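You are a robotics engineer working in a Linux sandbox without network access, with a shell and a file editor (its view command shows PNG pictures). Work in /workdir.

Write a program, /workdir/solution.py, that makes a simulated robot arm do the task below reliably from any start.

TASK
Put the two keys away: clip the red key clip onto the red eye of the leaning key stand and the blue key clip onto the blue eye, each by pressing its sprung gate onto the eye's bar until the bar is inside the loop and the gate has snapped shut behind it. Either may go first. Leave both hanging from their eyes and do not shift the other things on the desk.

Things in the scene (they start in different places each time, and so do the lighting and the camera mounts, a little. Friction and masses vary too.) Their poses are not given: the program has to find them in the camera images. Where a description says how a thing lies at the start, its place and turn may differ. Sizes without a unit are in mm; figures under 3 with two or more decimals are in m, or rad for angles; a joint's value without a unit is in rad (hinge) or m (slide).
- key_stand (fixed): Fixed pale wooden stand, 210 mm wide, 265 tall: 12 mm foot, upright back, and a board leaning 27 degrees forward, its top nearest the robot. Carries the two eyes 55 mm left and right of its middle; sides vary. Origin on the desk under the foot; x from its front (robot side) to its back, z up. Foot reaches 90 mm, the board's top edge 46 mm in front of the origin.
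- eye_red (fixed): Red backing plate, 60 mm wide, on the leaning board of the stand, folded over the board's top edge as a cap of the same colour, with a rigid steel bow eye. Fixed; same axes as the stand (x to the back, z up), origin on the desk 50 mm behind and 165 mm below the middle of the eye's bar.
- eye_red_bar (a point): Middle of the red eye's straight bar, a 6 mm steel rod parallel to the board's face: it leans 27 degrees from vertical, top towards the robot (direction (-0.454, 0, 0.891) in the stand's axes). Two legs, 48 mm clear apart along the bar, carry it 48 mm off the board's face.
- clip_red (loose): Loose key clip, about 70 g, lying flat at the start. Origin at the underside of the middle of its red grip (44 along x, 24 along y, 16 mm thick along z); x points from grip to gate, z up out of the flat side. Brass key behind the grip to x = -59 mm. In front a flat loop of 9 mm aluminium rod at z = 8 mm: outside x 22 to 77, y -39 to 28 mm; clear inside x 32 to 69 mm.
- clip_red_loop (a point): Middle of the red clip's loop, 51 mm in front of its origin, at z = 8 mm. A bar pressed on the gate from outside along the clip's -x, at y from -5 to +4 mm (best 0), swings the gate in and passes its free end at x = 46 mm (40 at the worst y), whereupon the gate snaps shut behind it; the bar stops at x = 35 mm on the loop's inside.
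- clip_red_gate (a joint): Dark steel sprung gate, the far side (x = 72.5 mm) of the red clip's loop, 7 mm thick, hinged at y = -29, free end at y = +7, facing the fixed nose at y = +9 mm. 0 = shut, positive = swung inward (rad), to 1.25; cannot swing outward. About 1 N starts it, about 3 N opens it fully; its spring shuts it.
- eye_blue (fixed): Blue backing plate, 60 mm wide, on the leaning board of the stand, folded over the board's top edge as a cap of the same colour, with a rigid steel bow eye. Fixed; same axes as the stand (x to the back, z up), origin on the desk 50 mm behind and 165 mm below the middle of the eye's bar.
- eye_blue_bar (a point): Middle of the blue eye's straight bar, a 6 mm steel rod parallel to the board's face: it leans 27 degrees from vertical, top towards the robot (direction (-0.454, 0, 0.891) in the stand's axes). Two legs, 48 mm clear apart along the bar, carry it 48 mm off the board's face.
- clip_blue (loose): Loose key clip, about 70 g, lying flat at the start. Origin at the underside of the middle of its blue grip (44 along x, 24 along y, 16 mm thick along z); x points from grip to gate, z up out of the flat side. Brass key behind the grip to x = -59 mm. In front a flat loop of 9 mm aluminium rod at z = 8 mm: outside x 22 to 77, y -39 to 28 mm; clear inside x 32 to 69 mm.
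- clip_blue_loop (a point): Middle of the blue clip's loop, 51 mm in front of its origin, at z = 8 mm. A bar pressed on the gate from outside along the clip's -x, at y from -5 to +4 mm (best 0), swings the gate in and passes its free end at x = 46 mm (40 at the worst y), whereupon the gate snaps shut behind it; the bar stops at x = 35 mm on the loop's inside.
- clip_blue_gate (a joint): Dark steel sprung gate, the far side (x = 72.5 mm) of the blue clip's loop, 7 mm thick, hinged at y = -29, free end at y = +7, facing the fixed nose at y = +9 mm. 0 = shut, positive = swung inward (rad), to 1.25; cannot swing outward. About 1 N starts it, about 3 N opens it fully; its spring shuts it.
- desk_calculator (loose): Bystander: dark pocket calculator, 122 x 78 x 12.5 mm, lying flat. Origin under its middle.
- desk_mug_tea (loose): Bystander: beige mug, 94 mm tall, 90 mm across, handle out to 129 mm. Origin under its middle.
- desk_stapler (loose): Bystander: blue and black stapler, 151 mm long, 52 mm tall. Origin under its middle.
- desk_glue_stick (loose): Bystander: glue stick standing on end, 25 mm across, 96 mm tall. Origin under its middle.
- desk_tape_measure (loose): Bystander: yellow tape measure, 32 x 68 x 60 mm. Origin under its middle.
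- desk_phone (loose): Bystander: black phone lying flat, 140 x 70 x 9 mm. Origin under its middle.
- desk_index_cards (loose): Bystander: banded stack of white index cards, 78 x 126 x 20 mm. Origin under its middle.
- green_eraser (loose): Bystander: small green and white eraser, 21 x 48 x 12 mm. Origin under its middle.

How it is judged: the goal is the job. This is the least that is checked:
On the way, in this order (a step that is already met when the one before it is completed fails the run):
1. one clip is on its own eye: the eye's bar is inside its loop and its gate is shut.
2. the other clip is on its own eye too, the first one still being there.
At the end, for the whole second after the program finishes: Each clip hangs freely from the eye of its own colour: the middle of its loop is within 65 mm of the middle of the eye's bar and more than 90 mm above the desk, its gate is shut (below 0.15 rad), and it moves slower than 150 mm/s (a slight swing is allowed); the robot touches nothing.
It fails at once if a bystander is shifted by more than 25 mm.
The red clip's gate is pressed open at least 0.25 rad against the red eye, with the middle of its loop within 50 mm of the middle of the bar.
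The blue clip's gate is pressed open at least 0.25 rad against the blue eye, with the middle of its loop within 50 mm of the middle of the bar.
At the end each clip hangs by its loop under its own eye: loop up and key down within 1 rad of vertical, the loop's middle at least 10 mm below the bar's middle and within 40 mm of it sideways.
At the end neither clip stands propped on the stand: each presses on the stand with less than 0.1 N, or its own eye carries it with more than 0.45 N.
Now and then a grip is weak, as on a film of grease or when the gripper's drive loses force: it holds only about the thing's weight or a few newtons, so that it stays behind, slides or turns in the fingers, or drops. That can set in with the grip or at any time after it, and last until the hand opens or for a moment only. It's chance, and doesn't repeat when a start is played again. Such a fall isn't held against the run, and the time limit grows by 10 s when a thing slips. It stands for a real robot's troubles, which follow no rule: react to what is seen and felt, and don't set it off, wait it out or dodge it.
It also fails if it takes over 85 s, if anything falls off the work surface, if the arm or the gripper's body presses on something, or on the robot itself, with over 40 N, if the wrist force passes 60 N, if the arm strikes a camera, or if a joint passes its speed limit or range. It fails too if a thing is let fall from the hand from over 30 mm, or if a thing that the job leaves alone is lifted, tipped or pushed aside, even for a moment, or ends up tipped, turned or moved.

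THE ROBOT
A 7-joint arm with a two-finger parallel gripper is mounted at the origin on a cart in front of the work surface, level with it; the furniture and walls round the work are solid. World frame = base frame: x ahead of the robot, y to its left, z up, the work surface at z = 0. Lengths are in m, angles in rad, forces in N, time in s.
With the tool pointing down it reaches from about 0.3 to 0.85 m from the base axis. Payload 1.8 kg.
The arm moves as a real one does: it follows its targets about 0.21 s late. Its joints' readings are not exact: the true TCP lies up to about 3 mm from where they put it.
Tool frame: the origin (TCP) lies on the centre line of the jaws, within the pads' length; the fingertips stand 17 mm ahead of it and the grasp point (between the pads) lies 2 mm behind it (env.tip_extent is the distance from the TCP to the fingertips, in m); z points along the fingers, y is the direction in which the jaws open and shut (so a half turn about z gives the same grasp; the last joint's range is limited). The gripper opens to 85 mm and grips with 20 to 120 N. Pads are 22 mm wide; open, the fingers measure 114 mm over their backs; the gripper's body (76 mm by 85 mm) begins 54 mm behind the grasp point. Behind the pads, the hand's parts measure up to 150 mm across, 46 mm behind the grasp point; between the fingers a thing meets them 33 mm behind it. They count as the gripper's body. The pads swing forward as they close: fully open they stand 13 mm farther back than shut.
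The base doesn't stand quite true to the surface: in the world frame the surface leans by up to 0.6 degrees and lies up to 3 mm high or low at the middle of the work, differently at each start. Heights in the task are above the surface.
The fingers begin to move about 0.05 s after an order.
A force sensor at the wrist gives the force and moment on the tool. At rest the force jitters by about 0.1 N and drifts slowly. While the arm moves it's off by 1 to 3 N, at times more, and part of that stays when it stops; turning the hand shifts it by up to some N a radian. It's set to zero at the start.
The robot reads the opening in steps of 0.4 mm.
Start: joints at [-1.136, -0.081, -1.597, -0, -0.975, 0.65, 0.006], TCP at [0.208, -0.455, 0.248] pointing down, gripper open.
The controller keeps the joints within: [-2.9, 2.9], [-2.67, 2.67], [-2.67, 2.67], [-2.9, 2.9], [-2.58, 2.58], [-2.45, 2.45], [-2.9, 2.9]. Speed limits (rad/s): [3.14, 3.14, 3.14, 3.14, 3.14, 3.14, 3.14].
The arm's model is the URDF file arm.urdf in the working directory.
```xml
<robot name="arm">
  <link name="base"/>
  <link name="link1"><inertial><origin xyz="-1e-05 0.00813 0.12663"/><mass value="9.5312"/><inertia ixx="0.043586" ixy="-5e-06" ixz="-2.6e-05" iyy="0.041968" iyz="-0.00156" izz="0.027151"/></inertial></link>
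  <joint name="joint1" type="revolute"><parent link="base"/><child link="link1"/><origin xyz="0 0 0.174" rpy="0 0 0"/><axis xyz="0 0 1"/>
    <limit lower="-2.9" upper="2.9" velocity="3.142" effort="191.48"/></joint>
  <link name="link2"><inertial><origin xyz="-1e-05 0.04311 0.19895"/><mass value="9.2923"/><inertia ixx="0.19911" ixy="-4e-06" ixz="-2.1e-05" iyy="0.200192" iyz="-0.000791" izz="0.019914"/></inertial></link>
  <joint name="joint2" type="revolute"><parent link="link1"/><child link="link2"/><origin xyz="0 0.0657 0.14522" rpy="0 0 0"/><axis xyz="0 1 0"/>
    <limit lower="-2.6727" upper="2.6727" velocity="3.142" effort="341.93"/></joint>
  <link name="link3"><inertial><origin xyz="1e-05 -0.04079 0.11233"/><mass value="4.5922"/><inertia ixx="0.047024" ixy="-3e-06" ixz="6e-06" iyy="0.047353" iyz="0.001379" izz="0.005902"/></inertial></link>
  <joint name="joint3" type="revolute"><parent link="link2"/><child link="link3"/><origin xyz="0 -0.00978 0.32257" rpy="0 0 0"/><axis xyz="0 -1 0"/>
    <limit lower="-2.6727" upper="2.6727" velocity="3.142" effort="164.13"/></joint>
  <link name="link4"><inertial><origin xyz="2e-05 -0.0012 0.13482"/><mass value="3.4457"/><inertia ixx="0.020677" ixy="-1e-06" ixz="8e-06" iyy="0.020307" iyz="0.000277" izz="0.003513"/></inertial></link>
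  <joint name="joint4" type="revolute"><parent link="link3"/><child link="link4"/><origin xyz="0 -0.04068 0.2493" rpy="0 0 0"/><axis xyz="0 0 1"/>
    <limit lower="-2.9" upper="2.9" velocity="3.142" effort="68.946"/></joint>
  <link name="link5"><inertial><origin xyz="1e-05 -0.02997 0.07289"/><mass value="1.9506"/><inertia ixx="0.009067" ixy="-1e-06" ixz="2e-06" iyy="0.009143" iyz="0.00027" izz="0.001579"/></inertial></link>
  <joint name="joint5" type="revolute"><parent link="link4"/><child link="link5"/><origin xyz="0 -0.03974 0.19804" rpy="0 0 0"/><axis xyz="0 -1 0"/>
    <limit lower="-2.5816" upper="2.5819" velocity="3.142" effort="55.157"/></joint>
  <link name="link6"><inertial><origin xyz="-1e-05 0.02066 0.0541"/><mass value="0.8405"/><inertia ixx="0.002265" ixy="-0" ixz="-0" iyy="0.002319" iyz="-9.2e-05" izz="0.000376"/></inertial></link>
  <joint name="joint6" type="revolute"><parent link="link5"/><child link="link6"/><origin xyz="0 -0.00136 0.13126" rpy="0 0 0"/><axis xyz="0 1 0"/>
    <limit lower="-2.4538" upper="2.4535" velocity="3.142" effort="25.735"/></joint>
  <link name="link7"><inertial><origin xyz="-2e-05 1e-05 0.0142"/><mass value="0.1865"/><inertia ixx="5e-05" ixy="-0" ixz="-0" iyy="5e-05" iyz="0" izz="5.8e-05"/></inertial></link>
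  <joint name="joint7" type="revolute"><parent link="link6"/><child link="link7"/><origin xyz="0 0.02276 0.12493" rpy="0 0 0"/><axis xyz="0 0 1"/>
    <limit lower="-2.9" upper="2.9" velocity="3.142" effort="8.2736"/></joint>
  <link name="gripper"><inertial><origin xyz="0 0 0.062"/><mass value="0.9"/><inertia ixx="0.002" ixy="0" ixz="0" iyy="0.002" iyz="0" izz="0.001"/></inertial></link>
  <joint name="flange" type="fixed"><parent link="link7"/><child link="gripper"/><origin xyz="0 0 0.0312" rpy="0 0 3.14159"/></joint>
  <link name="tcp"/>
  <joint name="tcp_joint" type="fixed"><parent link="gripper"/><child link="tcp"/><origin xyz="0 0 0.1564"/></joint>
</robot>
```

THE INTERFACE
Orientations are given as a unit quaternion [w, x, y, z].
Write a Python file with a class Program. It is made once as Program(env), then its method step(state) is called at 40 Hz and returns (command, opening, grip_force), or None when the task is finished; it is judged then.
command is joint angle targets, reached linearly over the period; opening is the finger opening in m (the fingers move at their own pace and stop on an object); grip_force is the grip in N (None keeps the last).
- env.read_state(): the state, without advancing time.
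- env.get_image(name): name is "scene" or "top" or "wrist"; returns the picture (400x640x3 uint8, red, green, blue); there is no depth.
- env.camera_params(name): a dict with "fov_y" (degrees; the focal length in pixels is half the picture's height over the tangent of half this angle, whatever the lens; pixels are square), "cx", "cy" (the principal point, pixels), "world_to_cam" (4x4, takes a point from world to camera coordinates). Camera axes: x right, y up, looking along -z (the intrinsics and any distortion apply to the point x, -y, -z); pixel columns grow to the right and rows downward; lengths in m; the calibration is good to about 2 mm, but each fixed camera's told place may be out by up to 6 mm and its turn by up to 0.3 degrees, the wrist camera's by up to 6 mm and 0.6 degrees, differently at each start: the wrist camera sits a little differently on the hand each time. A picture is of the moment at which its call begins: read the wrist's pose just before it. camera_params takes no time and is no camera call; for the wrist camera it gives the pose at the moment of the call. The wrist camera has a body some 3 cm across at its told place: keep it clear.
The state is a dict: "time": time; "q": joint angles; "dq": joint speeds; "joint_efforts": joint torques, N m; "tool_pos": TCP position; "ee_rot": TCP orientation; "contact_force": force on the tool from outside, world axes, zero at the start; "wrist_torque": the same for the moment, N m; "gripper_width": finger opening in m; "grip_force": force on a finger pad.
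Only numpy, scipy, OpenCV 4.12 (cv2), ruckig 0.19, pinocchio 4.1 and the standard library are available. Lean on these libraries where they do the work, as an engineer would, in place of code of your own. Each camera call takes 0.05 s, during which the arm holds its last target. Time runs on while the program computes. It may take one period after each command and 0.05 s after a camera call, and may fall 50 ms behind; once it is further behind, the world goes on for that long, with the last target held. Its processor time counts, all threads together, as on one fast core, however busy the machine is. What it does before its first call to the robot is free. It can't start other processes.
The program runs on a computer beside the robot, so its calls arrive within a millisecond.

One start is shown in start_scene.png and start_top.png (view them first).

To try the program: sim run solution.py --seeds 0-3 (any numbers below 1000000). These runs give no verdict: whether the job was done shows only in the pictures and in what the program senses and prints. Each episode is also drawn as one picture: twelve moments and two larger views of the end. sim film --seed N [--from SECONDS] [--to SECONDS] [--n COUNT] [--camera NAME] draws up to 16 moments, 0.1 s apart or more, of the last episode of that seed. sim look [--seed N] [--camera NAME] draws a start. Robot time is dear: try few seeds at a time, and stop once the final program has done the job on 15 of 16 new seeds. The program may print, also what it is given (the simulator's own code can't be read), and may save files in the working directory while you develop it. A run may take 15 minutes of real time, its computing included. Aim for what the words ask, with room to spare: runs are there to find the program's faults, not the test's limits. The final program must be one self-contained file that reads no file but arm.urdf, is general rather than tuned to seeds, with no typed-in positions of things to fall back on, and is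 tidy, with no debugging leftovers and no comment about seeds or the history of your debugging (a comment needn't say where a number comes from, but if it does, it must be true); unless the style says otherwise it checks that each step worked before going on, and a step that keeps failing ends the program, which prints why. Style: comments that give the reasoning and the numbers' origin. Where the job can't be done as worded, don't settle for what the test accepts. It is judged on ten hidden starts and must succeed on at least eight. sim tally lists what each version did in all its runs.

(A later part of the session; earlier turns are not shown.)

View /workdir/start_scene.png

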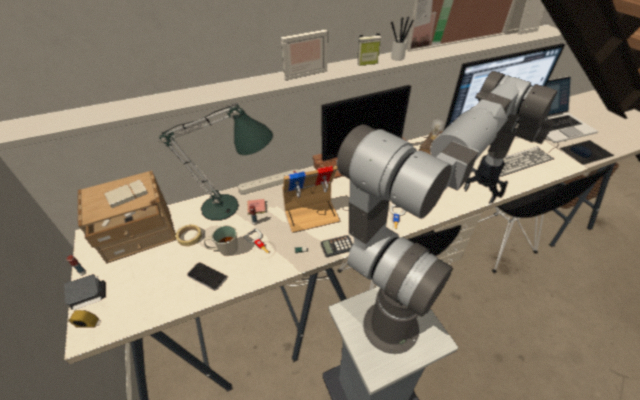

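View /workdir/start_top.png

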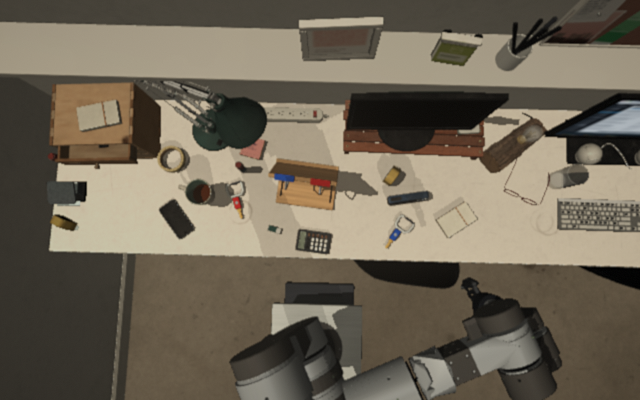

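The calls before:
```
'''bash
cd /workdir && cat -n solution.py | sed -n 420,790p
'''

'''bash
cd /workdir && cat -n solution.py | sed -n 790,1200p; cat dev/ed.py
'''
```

```text
   420	    along = np.r_[0, np.cumsum(norm(np.diff(corners, axis=0), axis=1) + 1e-9)]
   421	    count = 1 + int(max(along[-1] / 0.012, (abs(turn) + norm(tilt)) / 0.05))
   422	    fractions = np.arange(1, count + 1) / count
   423	    positions = np.transpose([np.interp(fractions * along[-1], along, c) for c in corners.T])
   424	    return [pose(rot("z", f * turn) @ start[:3, :3] @ pin.exp3(f * tilt), position)
   425	            for f, position in zip(fractions, positions)]
   426	
   427	
   428	def through(*hands):
   429	    return [hand for a, b in zip(hands, hands[1:]) for hand in between(a, b)]
   430	
   431	
   432	class Arm:
   433	    def __init__(self):
   434	        self.model = pin.buildModelFromUrdf("arm.urdf")
   435	        self.data = self.model.createData()
   436	        self.tcp = self.model.getFrameId("tcp")
   437	
   438	    def hand(self, q):
   439	        pin.framesForwardKinematics(self.model, self.data, q)
   440	        return self.data.oMf[self.tcp].homogeneous
   441	
   442	    @staticmethod
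   443	    def bend(hand):
   444	        """Joints 5 and 6 are parallel, so their sum is the arm's spare freedom. With the
   445	        wrist near the base, a deep bend there keeps the elbow from folding to its stop; far
   446	        out, a shallow one keeps joint 5 behind the hand, away from the desk's tall things."""
   447	        wrist = hand[:3, 3] - WRIST_LENGTH * hand[:3, 2]
   448	        return np.interp(norm(wrist[:2]), (0.25, 0.5), (-1.9, -0.5))
   449	
   450	    def solve(self, hand, bend, q):
   451	        goal, q = pin.SE3(hand), q.copy()
   452	        for _ in range(12):
   453	            jacobian = pin.computeFrameJacobian(self.model, self.data, q, self.tcp, pin.LOCAL)
   454	            pin.framesForwardKinematics(self.model, self.data, q)
   455	            error = np.r_[pin.log6(self.data.oMf[self.tcp].actInv(goal)).vector, bend - q[4] - q[5]]
   456	            if np.abs(error).max() < 2e-5:
   457	                return q
   458	            jacobian = np.vstack([jacobian, (0, 0, 0, 0, 1, 1, 0)])
   459	            step = np.linalg.solve(jacobian.T @ jacobian + 1e-7 * np.eye(7), jacobian.T @ error)
   460	            q += step / max(1, np.abs(step).max() / 0.3)
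   461	        return None
   462	
   463	    def balls(self, group):
   464	        return np.vstack([carried(self.data.oMi[joint].homogeneous, MM * np.array(balls))
   465	                          for joint, balls in group.items()])
   466	
   467	    def is_clear(self, q):
   468	        """The wrist is 25 mm off the shoulder, and short of the overhanging furniture."""
   469	        pin.forwardKinematics(self.model, self.data, q)
   470	        base, wrist = self.balls(BASE_BALLS), self.balls(WRIST_BALLS)
   471	        gaps = norm(base[:, None, :3] - wrist[:, :3], axis=2) - base[:, 3:] - wrist[:, 3]
   472	        x, _, z, radius = wrist.T
   473	        return gaps.min() > 0.025 and not ((x + radius > OVERHANG_X) & (z + radius > OVERHANG_Z)).any()
   474	
   475	    def path(self, q, hands):
   476	        """Joint path through the hand poses, or None if it meets a joint's limit, a
   477	        singularity (seen as a jump), the furniture or the arm itself."""
   478	        start = self.hand(q)
   479	        surplus = q[4] + q[5] - self.bend(start)
   480	        joints = [q]
   481	        for index, hand in enumerate(hands, 1):
   482	            q = self.solve(hand, self.bend(hand) + surplus * (1 - index / len(hands)), q)
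   483	            if q is None or np.abs(q - joints[-1]).max() > 0.4 or (np.abs(q) > JOINT_LIMITS).any():
   484	                return None
   485	            if index % 3 == len(hands) % 3 and not self.is_clear(q):
   486	                return None
   487	            joints.append(q)
   488	        return Path(np.array(joints), np.array([hand[:3, 3] for hand in [start, *hands]]))
   489	
   490	
   491	class Stand:
   492	    """The key stand's measured pose, and the hand's way round it."""
   493	
   494	    def __init__(self, board, red_y):
   495	        self.board = board
   496	        self.eye_y = {"red": red_y, "blue": -red_y}
   497	        self.hung = set()
   498	
   499	    @property
   500	    def frame(self):
   501	        return self.board @ inv(BOARD_IN_STAND)
   502	
   503	    @property
   504	    def yaw(self):
   505	        return azimuth(self.board[:3, 0])
   506	
   507	    def eye(self, colour, x=0.0, z=0.0):
   508	        """A point in the plane of an eye, from the middle of its bar along the board's axes."""
   509	        return apply(self.board, (x, self.eye_y[colour], z))
   510	
   511	    def clearance(self, hands, balls):
   512	        """Least distance from the balls, carried through the hand poses, to the stand."""
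   513	        frame = self.frame
   514	        boxes = [(frame, (25, -105, 0), (48, 105, 150)),                    # upright back
   515	                 (self.board, (CAP_FRONT, -105, -70), (CAP_BACK, 105, CAP_TOP))]
   516	        for colour, y in self.eye_y.items():
   517	            y = y / MM
   518	            boxes.append((self.board, (-3, y - 3, -30), (CAP_FRONT, y + 3, 30)))
   519	            if colour in self.hung:                                         # loop, grip and key
   520	                boxes += [(frame, (-50, y - 42, 95), (-20, y + 42, 155)),
   521	                          (frame, (-47, y - 25, 15), (-23, y + 25, 95))]
   522	        hands = np.array(hands)
   523	        centres = balls[:, :3] @ hands[:, :3, :3].transpose(0, 2, 1) + hands[:, None, :3, 3]
   524	        gaps = []
   525	        for where, low, high in boxes:
   526	            local = apply(inv(where), centres)
   527	            outside = local - np.clip(local, MM * np.array(low), MM * np.array(high))
   528	            gaps.append((norm(outside, axis=2) - balls[:, 3]).min())
   529	        return min(gaps)
   530	
   531	    def routes(self, start, goal, balls):
   532	        """Ways from start to goal that clear the stand, shortest first: straight, or along
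   533	        a lane in front of it. Going over the top would make any drop a long one."""
   534	        frame = self.frame
   535	        ends = apply(inv(frame), [start[:3, 3], goal[:3, 3]])
   536	        options = [ends[:0]]
   537	        for lane, corner in product((-0.13, -0.15, -0.17, -0.2), (0.08, 0.13, 0.2, 0.3)):
   538	            options.append(np.clip(ends, (-1, -corner, 0), (lane, corner, 1)))
   539	        options.sort(key=lambda vias: norm(np.diff([ends[0], *vias, ends[1]], axis=0), axis=1).sum())
   540	        margin = min(0.025, self.clearance([start, goal], balls) - 2 * MM)
   541	        for vias in options:
   542	            hands = between(start, goal, apply(frame, vias))
   543	            if self.clearance(hands, balls) >= margin:
   544	                yield hands
   545	
   546	
   547	# --------------------------------------------------------------------- behaviour
   548	
   549	OPEN = 44 * MM              # 10 mm spare each side of the grip, yet a narrow hand
   550	GRIP_FORCE = 60
   551	SPEED, JOINT_SPEED = 0.35, 1.4  # m/s and rad/s; the latter is under half the joints' limit
   552	HOVER = 125 * MM            # keeps fingertips and clip above the tallest bystander (96 mm)
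   553	LIFT = 30 * MM              # enough to take the fingers clear of a lying clip
   554	LOW = 75 * MM               # the TCP is below this only to pick up or lay down
   555	PAD_RETREAT = 2.6 * MM      # the pads' arc at OPEN, estimated from its 13 mm when fully open
   556	LEAD = 0.1                  # s; logged moves show a lag of 0.12 s on top of a delay of 0.08 s
   557	STANDOFF_X = GATE_X + 17 * MM   # the bar's place in the clip frame, 10 mm short of touching
   558	PRESSED_X = 39 * MM         # past the gate's end (46 mm), short of the loop's inside (35 mm)
   559	MAX_DROOP = 0.4             # a clip turned this far in the fingers still passes between the legs
   560	TRIES = 5
   561	
   562	
   563	class Program:
   564	    def __init__(self, env):
   565	        self.env = env
   566	        self.arm = Arm()
   567	        self.state = env.read_state()
   568	        self.target = self.command = np.array(self.state["q"])
   569	        self.opening = OPEN
   570	        self.forces = deque([self.state["contact_force"]], maxlen=5)
   571	        self.home = self.arm.hand(self.target)
   572	        self.white = self.stand = None
   573	        self.first_place, self.place = {}, {}   # where each clip lay at first, and last
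   574	        self.grasp = None       # the clip in the hand frame, as it was taken; None if not held
   575	        self.held = None        # the same, as last seen
   576	        self.side = 1           # -1 if it has turned over
   577	        self.way_out = []       # hand poses leading up from the last visit to the desk
   578	        self.job = self.run()
   579	
   580	    def step(self, state):
   581	        self.state = state
   582	        self.forces.append(state["contact_force"])
   583	        try:
   584	            next(self.job)
   585	        except StopIteration:
   586	            return None
   587	        except Failure as failure:
   588	            print(f"Giving up at {state['time']:.1f} s: {failure}")
   589	            return None
   590	        return self.command, self.opening, GRIP_FORCE
   591	
   592	    def report(self, colour, trouble):
   593	        print(f"{self.state['time']:.1f} s, {colour} clip: {trouble}")
   594	
   595	    # Each generator below yields once per control period.
   596	
   597	    def run(self):
   598	        yield from self.survey()
   599	        # The wrist swings out to one side while a clip is hung. The eye on the other
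   600	        # side goes first, so that the second swing is away from the hanging clip.
   601	        swing = wrap(self.stand.yaw - azimuth(self.stand.board[:3, 3]))
   602	        order = sorted(COLOURS, key=lambda colour: -swing * self.stand.eye_y[colour])
   603	        for colour in order:
   604	            yield from self.put_away(colour, last=colour == order[-1])
   605	        yield from self.await_stillness(order[-1])
   606	        print(f"Both clips hang on their eyes at {self.state['time']:.1f} s.")
   607	
   608	    def put_away(self, colour, last):
   609	        for _ in range(TRIES):
   610	            try:
   611	                if self.grasp is not None:
   612	                    yield from self.lay_down(colour)
   613	                yield from self.pick(colour)
   614	                yield from self.hook(colour)
   615	                yield from self.hang(colour, last)
   616	                return
   617	            except Setback as setback:
   618	                self.report(colour, setback)
   619	            if (yield from self.recover(colour)):
   620	                return
   621	        raise Failure(f"the {colour} clip is not on its eye after {TRIES} tries")
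   622	
   623	    # ---- moving
   624	
   625	    @property
   626	    def aim(self):
   627	        """The hand pose last ordered."""
   628	        return self.arm.hand(self.target)
   629	
   630	    @property
   631	    def balls(self):
   632	        if self.grasp is None:
   633	            return HAND_BALLS
   634	        return np.vstack([HAND_BALLS, carried(self.held, CLIP_BALLS)])
   635	
   636	    def wait(self, seconds):
   637	        for _ in range(round(seconds / PERIOD)):
   638	            yield
   639	
   640	    def settle(self):
   641	        """Wait for the hand to arrive. Joint friction can hold it some mm short, so the
   642	        error that remains is ordered a second time."""
   643	        for _ in range(round(0.8 / PERIOD)):
   644	            self.command = 2 * self.target - self.state["q"]
   645	            yield
   646	            miss = norm(self.state["tool_pos"] - self.aim[:3, 3])
   647	            if miss < 0.8 * MM and np.abs(self.state["dq"]).max() < 0.015:
   648	                break
   649	        self.command = self.target
   650	
   651	    def follow(self, path, speed=SPEED, joint_speed=JOINT_SPEED, ramp=0.5, limit=15.0):
   652	        """Run a path; return False if a change of force over `limit` stopped it. The
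   653	        default is well above the 3 N or so that motion alone puts on the sensor."""
   654	        durations = np.maximum(np.abs(np.diff(path.joints, axis=0)).max(1) / joint_speed,
   655	                               norm(np.diff(path.positions, axis=0), axis=1) / speed)
   656	        knots = np.r_[0, np.cumsum(durations + 1e-6)]
   657	        times = np.arange(-ramp / 2, knots[-1] + ramp / 2 + PERIOD, PERIOD)
   658	        targets = np.transpose([np.interp(times, knots, joint) for joint in path.joints.T])
   659	        window = np.hanning(2 * round(ramp / 2 / PERIOD) + 1)
   660	        targets = convolve1d(targets, window / window.sum(), axis=0, mode="nearest")
   661	        rates = np.gradient(targets, PERIOD, axis=0)
   662	        unloaded = np.mean(self.forces, axis=0)
   663	        tail = [(path.joints[-1], 0)] * 4       # the arm is still arriving
   664	        for self.target, rate in [*zip(targets, rates), *tail]:
   665	            self.command = self.target + LEAD * rate
   666	            yield
   667	            blocked = norm(self.state["contact_force"] - unloaded) > limit
   668	            dropped = self.grasp is not None and self.fingers_empty()
   669	            if blocked or dropped:
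   670	                if blocked:
   671	                    self.target = np.array(self.state["q"])
   672	                self.command = self.target
   673	                if dropped:
   674	                    raise Setback("it dropped from the fingers")
   675	                return False
   676	        return True
   677	
   678	    def move(self, *hands, **how):
   679	        """Straight lines through the hand poses."""
   680	        path = self.arm.path(self.target, through(self.aim, *hands))
   681	        if path is None:
   682	            raise Setback("the arm cannot make the next move")
   683	        return (yield from self.follow(path, **how))
   684	
   685	    def travel(self, options, depart=(), unrun=0):
   686	        """Go round the stand by the first workable option, a list of hand poses of which the
   687	        first is reached by a route and the rest in straight lines. The last `unrun` poses
   688	        are only checked, for the caller to go on to with care. Returns the option's index."""
   689	        start = [self.aim, *depart]
   690	        for index, hands in enumerate(options):
   691	            count = len(hands) - unrun
   692	            arrival, onward = through(*hands[:count]), through(*hands[count - 1:])
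   693	            if self.stand.clearance([hands[0], *arrival, *onward], HAND_BALLS) < 7 * MM:
   694	                continue
   695	            for route in islice(self.stand.routes(start[-1], hands[0], self.balls), 3):
   696	                way = through(*start) + route + arrival
   697	                path = self.arm.path(self.target, way)
   698	                if path is None or self.arm.path(path.joints[-1], onward) is None:
   699	                    continue
   700	                # At full speed the arm cuts corners by up to about 10 mm.
   701	                pace = 1 if self.stand.clearance(way, HAND_BALLS) > 18 * MM else 0.4
   702	                if not (yield from self.follow(path, speed=pace * SPEED, joint_speed=pace * JOINT_SPEED)):
   703	                    raise Setback("the hand ran into something")
   704	                yield from self.settle()
   705	                return index
   706	        raise Setback("no clear way for the arm")
   707	
   708	    def fingers_empty(self):
   709	        return self.state["gripper_width"] < 12 * MM    # the grip is 16 mm at its thinnest
   710	
   711	    def release(self):
   712	        self.opening, self.grasp, self.held = OPEN, None, None
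   713	        for _ in range(round(1 / PERIOD)):
   714	            yield
   715	            if self.state["gripper_width"] > OPEN - 5 * MM:
   716	                return
   717	        raise Failure("the fingers do not open")
   718	
   719	    # ---- looking
   720	
   721	    def look(self, camera="wrist"):
   722	        """A picture, and the hand pose at its moment."""
   723	        hand = self.arm.hand(np.array(self.env.read_state()["q"]))
   724	        params = self.env.camera_params(camera)
   725	        return View(self.env.get_image(camera), params, self.white), hand
   726	
   727	    def survey(self):
   728	        """Find everything from above, then measure the stand with the wrist camera, the hand
   729	        turned just as it will be for pressing."""
   730	        top, _ = self.look("top")
   731	        self.white = top.white
   732	        caps = find_caps(top)
   733	        if caps is None:
   734	            raise Failure("the top camera does not show the stand's coloured caps")
   735	        self.stand = Stand(*caps)
   736	        for colour in COLOURS:
   737	            self.place[colour] = find_grip(top, colour, self.stand.board)
   738	            if self.place[colour] is None:
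   739	                raise Failure(f"the top camera does not show the {colour} clip")
   740	        for attempt in range(3):
   741	            # The camera looks down the board's face from 160 mm above the caps, or from
   742	            # higher up if the furniture requires it or the last picture would not do.
   743	            options = ([pose(hand_rotation(self.stand.yaw, LEAN),
   744	                             apply(self.stand.board, (-23 * MM, 0, 113 * MM + higher)))]
   745	                       for higher in 25 * MM * np.arange(attempt, 7))
   746	            try:
   747	                yield from self.travel(options)
   748	            except Setback as setback:
   749	                raise Failure(f"cannot reach the stand: {setback}") from None
   750	            view, _ = self.look()
   751	            caps = find_caps(view)
   752	            if caps is not None:
   753	                fit = fit_outline(view, STAND_OUTLINE, caps[0], uncertainty(2, 1.5, 3, 0.7, 0.7, 1))
   754	                if fit.quality > GOOD_FIT:
   755	                    self.stand.board = fit.pose
   756	                    return
   757	        raise Failure("the wrist camera cannot make out the stand")
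   758	
   759	    def see_held_clip(self, colour, view, hand):
   760	        """Update the clip's pose in the hand. The flat pads leave it free only to slide
   761	        between them and to turn about their normal, until its key or loop meets the palm."""
   762	        occluders = [STAND_OUTLINE.balls(self.stand.board)]
   763	        fit = fit_outline(view, CLIP_OUTLINES[self.side], hand @ self.held,
   764	                          uncertainty(2, 3, 2, 1, 2, 2), occluders)
   765	        if fit.quality < SURE_FIT:
   766	            planes = [hand @ self.grasp @ pose(rot("y", np.radians(droop)))
   767	                      for droop in (0, 15, 30, 45, -15, -30)]
   768	            other = find_clip(view, colour, planes, uncertainty(3, 1.5, 5, 1.5, 8, 2), 40 * MM,
   769	                              sides=(self.side,), occluders=occluders)
   770	            if other and other.quality > fit.quality:
   771	                fit = other
   772	        if fit.quality < GOOD_FIT:
   773	            return None
   774	        self.held = inv(hand) @ fit.pose
   775	        return fit
   776	
   777	    def see_stand(self, view, hand, doubt):
   778	        """Correct the stand's position from what shows round the held clip. `doubt` is
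   779	        how many mm it may be out along the board's axes."""
   780	        clip = hand @ self.held
   781	        occluders = [CLIP_OUTLINES[self.side].balls(clip), np.r_[clip[:3, 3], 25 * MM]]
   782	        fit = fit_outline(view, STAND_OUTLINE, self.stand.board,
   783	                          uncertainty(*doubt, 0.3, 0.3, 0.3), occluders)
   784	        if fit.quality > GOOD_STAND_FIT:
   785	            self.stand.board = fit.pose
   786	
   787	    @property
   788	    def droop(self):
   789	        """How far the loop points below square to the fingers."""
   790	        return np.arctan2(self.held[2, 0], self.held[0, 0])
```

```text
   790	        return np.arctan2(self.held[2, 0], self.held[0, 0])
   791	
   792	    def check_hold(self, colour):
   793	        """Pressing needs the bar nearly square to the loop, the pads still well on the grip,
   794	        and the camera clear of the board's top edge."""
   795	        slid = inv(self.held)[0, 3]
   796	        sunk = self.held[2, 3] - self.grasp[2, 3]
   797	        if (abs(self.droop) > MAX_DROOP or abs(slid) > 18 * MM or sunk > 7 * MM
   798	                or self.stand.clearance([self.pressing(colour, PRESSED_X)], HAND_BALLS) < 5 * MM):
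   799	            raise Setback("it does not sit right in the fingers for pressing")
   800	
   801	    # ---- picking up and laying down
   802	
   803	    def locate(self, colour):
   804	        """Measure a lying clip from close by, starting from where it is thought to be."""
   805	        for _ in range(4):
   806	            guess = self.place[colour]
   807	            heading = azimuth(guess[:3, 0])
   808	            turns = [(heading, 0), (heading, 0.12), (heading, 0.25),
   809	                     (self.stand.yaw, 0.25), (self.stand.yaw, LEAN),
   810	                     (self.stand.yaw + 0.5, 0.65), (self.stand.yaw - 0.5, 0.65)]
   811	            yield from self.travel(
   812	                [placed(hand_rotation(h, pitch), (-back, 0, (HOVER + 0.01) / np.cos(pitch)),
   813	                        guess[:3, 3])]
   814	                for (h, pitch), back in product(turns, (0, -0.04)))
   815	            view, _ = self.look()
   816	            # It may be on the desk or, after a fall, partly on something about 12 mm thick.
   817	            flat = [pose(rot("z", heading), (*guess[:2, 3], z)) for z in (GRIP_HALF_THICKNESS, 20 * MM)]
   818	            tilt = 1 if colour not in self.first_place else 4
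   819	            fit = find_clip(view, colour, flat, uncertainty(2, 2, 5, tilt, tilt, 3), 0.3, (1, -1))
   820	            if fit is None:
   821	                yield from self.search(colour)
   822	                continue
   823	            self.place[colour] = fit.pose
   824	            self.side = 1 if fit.outline is CLIP_OUTLINES[1] else -1
   825	            if norm(fit.pose[:2, 3] - guess[:2, 3]) < 60 * MM:     # else too oblique a view
   826	                self.first_place.setdefault(colour, fit.pose)
   827	                return
   828	        raise Failure(f"the wrist camera cannot make out the {colour} clip")
   829	
   830	    def search(self, colour):
   831	        """Get the arm out of the fixed cameras' way and look for a lost clip with them."""
   832	        yield from self.travel([[self.home]])
   833	        for camera in ("top", "scene"):
   834	            found = find_grip(self.look(camera)[0], colour, self.stand.board)
   835	            if found is not None:
   836	                self.place[colour] = found
   837	                return
   838	        raise Failure(f"no camera shows the {colour} clip")
   839	
   840	    @staticmethod
   841	    def above(hand, back=0.0):
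   842	        """The pose HOVER higher from which the fingers slide straight on to `hand`."""
   843	        return hand @ shift(-back, 0, HOVER / hand[2, 2])
   844	
   845	    def pick(self, colour):
   846	        yield from self.locate(colour)
   847	        clip = self.place[colour]
   848	        # For pressing, the camera must be over the loop and the hand square to it, or leaning
   849	        # a little to clear the furniture. A clip that has fallen under the board may need
   850	        # more lean, or a reversed or rolled hand; it is then moved and taken again.
   851	        options = []
   852	        for roll, lean, turn, back in product((0, 0.25, -0.25), (0, 0.1, 0.2, 0.3, 0.5, 0.75),
   853	                                              (0, np.pi), (0, 0.045)):
   854	            rotation = hand_rotation(azimuth(clip[:3, 0]) + turn, lean) @ rot("x", roll)
   855	            # The closed fingertips' lowest corner stops 1.5 mm above the clip's underside.
   856	            corner = 11 * MM * np.tan(lean) + 18 * MM * np.tan(abs(roll))
   857	            hand = placed(rotation, (0, 0, TIP_Z + corner + 1.5 * MM - GRIP_HALF_THICKNESS), clip[:3, 3])
   858	            options.append(((roll != 0, turn > 0 or lean > MAX_DROOP), hand, back))
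   859	        options.sort(key=lambda option: option[0])
   860	        # The camera's error leaves the height unsure by some 8 mm, so stop short by that
   861	        # much and feel for the desk, which the open fingers meet 4 mm beyond the grasp.
   862	        short, beyond = shift(z=-8 * MM), shift(z=14 * MM)
   863	        index = yield from self.travel(
   864	            ([self.above(hand, back), hand @ shift(z=-LIFT), hand @ short, hand @ beyond]
   865	             for _, hand, back in options), unrun=1)
   866	        _, hand, back = options[index]
   867	        self.way_out = [self.above(hand, back)]
   868	        if not (yield from self.move(hand @ beyond, speed=0.015, ramp=0.2, limit=3)):
   869	            hand = self.aim @ shift(z=-PAD_RETREAT - 2 * MM)
   870	            yield from self.move(hand, speed=0.05, ramp=0.15, limit=30)
   871	        yield from self.settle()
   872	        hand = self.aim
   873	        self.opening = 0.0
   874	        yield from self.wait(0.5)
   875	        # Closing squares the clip to the pads, leaving only its turn about their normal.
   876	        seen = inv(hand) @ clip
   877	        length, across = seen[:3, 0] * (1, 0, 1), np.array([0, np.sign(seen[1, 1]), 0])
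   878	        length /= norm(length)
   879	        self.grasp = self.held = pose(np.c_[length, across, np.cross(length, across)], seen[:3, 3])
   880	        if abs(self.state["gripper_width"] - 24 * MM) > 4 * MM:
   881	            yield from self.release()
   882	            raise Setback("the fingers did not close on the grip")
   883	
   884	        # A first check just off the desk, where a slip does no harm.
   885	        yield from self.move(hand @ shift(z=-LIFT), ramp=0.35, limit=30)
   886	        yield from self.settle()
   887	        if self.state["grip_force"] < GRIP_FORCE / 4:
   888	            raise Setback("the fingers hardly press on it")
   889	        if not self.see_held_clip(colour, *self.look()):
   890	            raise Setback("it did not come up properly with the hand")
   891	        self.check_hold(colour)
   892	
   893	    def lay_down(self, colour):
   894	        """Put the held clip back on ground known to be free: where a clip lay at first.
   895	        The hand leans so that a drooping clip comes down nearly level, as far as it can
   896	        without folding the wrist or bringing the camera down among the bystanders."""
   897	        spots = [self.first_place[c] @ shift(x) for x in (0, -0.05) for c in (colour, *self.stand.hung)]
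   898	        options, places = [], []
   899	        for turn, spot, leans in product((0, 0.4, -0.4, 0.8, -0.8), spots, ((-0.3, 0.62), (-0.15, 0.5))):
   900	            places.append(spot @ pose(rot("z", turn)))
   901	            hand = places[-1] @ inv(self.held)
   902	            lean = np.arcsin(hand[2, 0])
   903	            hand = hand @ pose(rot("y", np.clip(lean, *leans) - lean))
   904	            # The last 60 mm are felt for, in case the clip has drooped some more.
   905	            above = shift(z=HOVER) @ hand
   906	            options.append([above, shift(z=60 * MM) @ hand, hand, above])
   907	        index = yield from self.travel(options, self.departure(), unrun=2)
   908	        *_, hand, above = options[index]
   909	        self.place[colour] = places[index]
   910	        self.way_out = [above]
   911	        yield from self.move(hand, speed=0.04, ramp=0.3, limit=10)
   912	        if self.aim[2, 3] - hand[2, 3] > 25 * MM:
   913	            self.see_held_clip(colour, *self.look())
   914	            raise Setback("it touched down too soon to be let go")
   915	        yield from self.release()
   916	        yield from self.move(above, limit=30)
   917	
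   918	    def departure(self):
   919	        """The way up from the desk, unless the hand is up already."""
   920	        return self.way_out if self.aim[2, 3] < LOW else []
   921	
   922	    # ---- at the eye
   923	
   924	    def pressing(self, colour, bar_x, bar_y=-0.5 * MM):
   925	        """The hand pose that has the bar at this place in the held clip's loop. A drooping
   926	        clip meets the bar higher up, so that its gate still ends between the legs."""
   927	        return placed(hand_rotation(self.stand.yaw, LEAN), apply(self.held, (bar_x, self.side * bar_y, 0)),
   928	                      self.stand.eye(colour, z=20 * MM * np.sin(self.droop)))
   929	
   930	    def hook(self, colour):
   931	        yield from self.travel([[self.pressing(colour, STANDOFF_X + 20 * MM),
   932	                                 self.pressing(colour, STANDOFF_X)]], self.departure())
   933	        if not self.see_held_clip(colour, *self.look()):
   934	            raise Setback("it has shifted in the fingers on the way")
   935	        self.check_hold(colour)
   936	
   937	        # If the gate stays open, go deeper and nearer its free end, where it lets go sooner.
   938	        for deeper, bar_y in MM * np.array([(0, -0.5), (2, 1), (3, 2)]):
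   939	            goal = self.pressing(colour, PRESSED_X - deeper, bar_y)
   940	            outside = apply(inv(self.aim @ self.held), self.stand.eye(colour))[0] > 65 * MM
   941	            line_up = [self.pressing(colour, STANDOFF_X - 5 * MM)] if outside else []
   942	            # The gate needs 3 N; much more means the bar has met the nose or the loop.
   943	            yield from self.move(*line_up, goal, speed=0.035, ramp=0.3, limit=9)
   944	            yield from self.settle()
   945	            view, hand = self.look()
   946	            fit = self.see_held_clip(colour, view, hand)
   947	            if fit is None:
   948	                break
   949	            self.see_stand(view, hand, doubt=(1.2, 3, 1.2))
   950	            if gate_is_shut(fit) and self.gate_in_eye(colour):
   951	                return
   952	            self.check_hold(colour)
   953	        raise Setback("the gate did not shut behind the bar")
   954	
   955	    def gate_in_eye(self, colour):
   956	        """The shut gate's place, by the latest measurements, is within the eye's window."""
   957	        x, y, z = apply(inv(self.stand.board) @ self.aim @ self.held, (GATE_X, 0, 0))
   958	        return x > 0 and abs(z) < LEG_Z and abs(y - self.stand.eye_y[colour]) < 25 * MM
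   959	
   960	    @property
   961	    def hanging_point(self):
   962	        """The place on the gate above the loop's middle, in the hand frame."""
   963	        return apply(self.held, (GATE_X, -3 * MM * self.side, 0))
   964	
   965	    def about_gate(self, colour, turns):
   966	        """Hand poses with these rotations that keep the gate in the middle of the eye."""
   967	        hands = [placed(turn, self.hanging_point, self.stand.eye(colour, 22 * MM, -2 * MM))
   968	                 for turn in turns]
   969	        return between(self.aim, hands[0]) + hands[1:]
   970	
   971	    def plan_swing(self, colour):
   972	        """The hand's rotations that turn the clip about its gate, as near to hanging as the
   973	        arm can: let go at the pressing angle its weight would fall some 35 mm, at 65 degrees
   974	        only 6. Pointing the hand straight out from the base would fold the wrist into the
   975	        shoulder, so the hand also twists aside."""
   976	        skew = wrap(self.stand.yaw - azimuth(self.stand.eye(colour)))
   977	        least = np.clip(0.6 - abs(skew), 0, 0.6)
   978	        twists = np.copysign(1, skew) * np.array([least, (least + 0.65) / 2, 0.65, -0.65])
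   979	        # A clearly drooping clip needs more pitch, though that brings the wrist low over the desk.
   980	        pitches = np.radians(np.arange(65, 40, -5) + np.clip(np.degrees(self.droop) - 7, 0, 15))
   981	        for pitch, twist in product(pitches, twists):
   982	            turns = [hand_rotation(self.stand.yaw + twist * np.sin(np.pi / 2 * min(1, 1.5 * f)),
   983	                                   LEAN + f * (pitch - LEAN)) for f in np.linspace(0, 1, 36)]
   984	            swing = self.about_gate(colour, turns)
   985	            lowered = placed(turns[-1], self.hanging_point, self.seat(colour))
   986	            hands = swing + through(swing[-1], lowered, *self.way_back(colour, lowered, turns))
   987	            if self.stand.clearance(hands, HAND_BALLS) > 3 * MM and self.arm.path(self.target, hands):
   988	                return turns
   989	        raise Failure("the arm cannot turn the clip down to hang it")
   990	
   991	    def way_back(self, colour, hand, turns):
   992	        """The empty hand draws off the clip, then undoes the turns it has made."""
   993	        clear, front = (hand @ shift(z=-30 * MM))[:3, 3], self.in_front_of(colour)
   994	        return [pose(turn, position)
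   995	                for turn, position in zip(turns[::-1], np.linspace(clear, front, len(turns)))]
   996	
   997	    def in_front_of(self, colour):
   998	        return apply(self.stand.frame, (-0.155, self.stand.eye_y[colour], HOVER + 0.01))
   999	
  1000	    def seat(self, colour):
  1001	        """Where the gate is let go: 3 mm off both rods of the eye's bottom corner, on which
  1002	        it rests 7.5 mm from their axes."""
  1003	        return self.stand.eye(colour, 10.5 * MM, 10.5 * MM - LEG_Z)
  1004	
  1005	    def hang(self, colour, last):
  1006	        turns = self.plan_swing(colour)
  1007	        as_pressed = self.stand.board
  1008	
  1009	        def reached():
  1010	            return int(np.argmin([norm(turn - self.aim[:3, :3]) for turn in turns]))
  1011	
  1012	        try:
  1013	            # A clip that turns in the fingers brings its gate against the eye. The force
  1014	            # stops the swing, which goes on about the gate's new place.
  1015	            for _ in range(4):
  1016	                path = self.arm.path(self.target, self.about_gate(colour, turns[reached():]))
  1017	                done = path is None or (
  1018	                    yield from self.follow(path, speed=0.1, joint_speed=1.0, limit=5))
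  1019	                yield from self.settle()
  1020	                view, hand = self.look()
  1021	                self.see_held_clip(colour, view, hand)
  1022	                if done:
  1023	                    break
  1024	            # Turning the hand has turned the camera's error too, so measure afresh.
  1025	            self.see_stand(view, hand, doubt=(4.5, 4.5, 4.5))
  1026	            if not self.gate_in_eye(colour):
  1027	                raise Setback("its gate is not in the eye")
  1028	            yield from self.move(placed(self.aim[:3, :3], self.hanging_point, self.seat(colour)),
  1029	                                 speed=0.03, ramp=0.3, limit=4)
  1030	            yield from self.settle()
  1031	        except Setback as setback:
  1032	            if not self.fingers_empty():
  1033	                raise
  1034	            self.report(colour, f"{setback}, but it is hooked and should be hanging")
  1035	        yield from self.release()
  1036	        back = self.way_back(colour, self.aim, turns[:reached() + 1])
  1037	        yield from self.move(back[0], speed=0.15, ramp=0.35)
  1038	        yield from self.settle()
  1039	        hanging = yield from self.is_hanging(colour)
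  1040	        if hanging:
  1041	            self.stand.hung.add(colour)
  1042	            if last:
  1043	                return
  1044	        self.stand.board = as_pressed
  1045	        if len(back) > 1:
  1046	            yield from self.move(*back[1:])
  1047	        if not hanging:
  1048	            raise Setback("it is not seen hanging")
  1049	
  1050	    def hanging_pose(self, colour, twist=0.0, swing=0.0):
  1051	        return placed(rot("z", self.stand.yaw + twist) @ rot("y", swing - np.pi / 2),
  1052	                      (GATE_X, 0, 0), self.seat(colour))
  1053	
  1054	    def is_hanging(self, colour):
  1055	        """The clip is seen with its loop up and its far side in the eye's bottom corner.
  1056	        It is still swinging, so several pictures may be needed."""
  1057	        planes = [self.hanging_pose(colour, twist, swing)
  1058	                  for twist, swing in ((0, 0), (0, -0.35), (0, 0.35), (0.5, 0), (-0.5, 0))]
  1059	        for _ in range(6):
  1060	            view, _ = self.look()
  1061	            for plane in planes:
  1062	                fit = find_clip(view, colour, [plane], uncertainty(3, 2, 6, 10, 8, 3), within=40 * MM,
  1063	                                sides=(self.side,), occluders=[STAND_OUTLINE.balls(self.stand.board)])
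  1064	                if fit and fit.pose[2, 0] > 0.6:
  1065	                    x, y, z = apply(inv(fit.pose), self.seat(colour)) / MM
  1066	                    if 55 < x < 85 and abs(y) < 40 and abs(z) < 15:
  1067	                        return True
  1068	            yield from self.wait(0.2)
  1069	        return False
  1070	
  1071	    def await_stillness(self, colour):
  1072	        """Wait until the last clip's grip has moved slower than 30 mm/s, as the camera
  1073	        sees it, for more than half a swing (its period is about 0.55 s)."""
  1074	        plane = self.hanging_pose(colour)
  1075	        track = deque(maxlen=5)
  1076	        for _ in range(60):
  1077	            blobs = self.look()[0].blobs(colour, plane, 46 * MM, 24 * MM)
  1078	            if blobs:
  1079	                track.append(min((blob.centre for blob in blobs), key=norm))
  1080	            if len(track) == 5 and norm(np.diff(track, axis=0), axis=1).max() < 3 * MM:
  1081	                return
  1082	            yield from self.wait(0.05)
  1083	        print(f"The {colour} clip was not seen to come to rest.")
  1084	
  1085	    # ---- after a setback
  1086	
  1087	    def recover(self, colour):
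  1088	        """Bring the hand into the clear. Returns True if the clip turns out to be hanging."""
  1089	        at_eye = self.aim[2, 3] > LOW and norm(self.aim[:3, 3] - self.stand.eye(colour)) < 0.12
  1090	        try:
  1091	            if self.grasp is not None and not self.fingers_empty():
  1092	                if not at_eye:
  1093	                    return False
  1094	                # Backing off is also a test: a clip that resists with its gate in the window
  1095	                # is on the eye after all. One that has missed the window passes under it.
  1096	                inside = self.gate_in_eye(colour)
  1097	                step = self.stand.frame[:3, :3] @ (-55 * MM, 0, -10 * MM if inside else -20 * MM)
  1098	                free = yield from self.move(shift(*step) @ self.aim, speed=0.04, ramp=0.3, limit=6)
  1099	                if free or not inside:
  1100	                    return False
  1101	                yield from self.hang(colour, last=False)
  1102	                return True
  1103	        except Setback as setback:
  1104	            self.report(colour, setback)
  1105	        if self.grasp is not None or at_eye:    # it has fallen somewhere below the hand
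  1106	            self.place[colour] = pose(rot("z", azimuth(self.aim[:3, 0])),
  1107	                                      (*self.aim[:2, 3], GRIP_HALF_THICKNESS))
  1108	        yield from self.release()
  1109	        try:
  1110	            if not at_eye:
  1111	                if self.departure():
  1112	                    yield from self.move(*self.departure(), limit=30)
  1113	                return False
  1114	            front = self.in_front_of(colour)
  1115	            yield from self.travel(
  1116	                ([pose(hand_rotation(self.stand.yaw + twist, pitch), front)]
  1117	                 for pitch, twist in product((0.75, 0.6, LEAN), (0, 0.35, -0.35))),
  1118	                depart=[pose(self.aim[:3, :3], front)])
  1119	        except Setback as setback:
  1120	            raise Failure(f"cannot get clear: {setback}") from None
  1121	        if (yield from self.is_hanging(colour)):
  1122	            self.stand.hung.add(colour)
  1123	        return colour in self.stand.hung
s=open('solution.py').read()
def rep(a,b,n=1):
    global s
    assert s.count(a)==n,(a,s.count(a)); s=s.replace(a,b)
def span(a,b,new):
    global s
    i=s.index(a); j=s.index(b,i); s=s[:i]+new+s[j:]
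def save(): open('solution.py','w').write(s)
```

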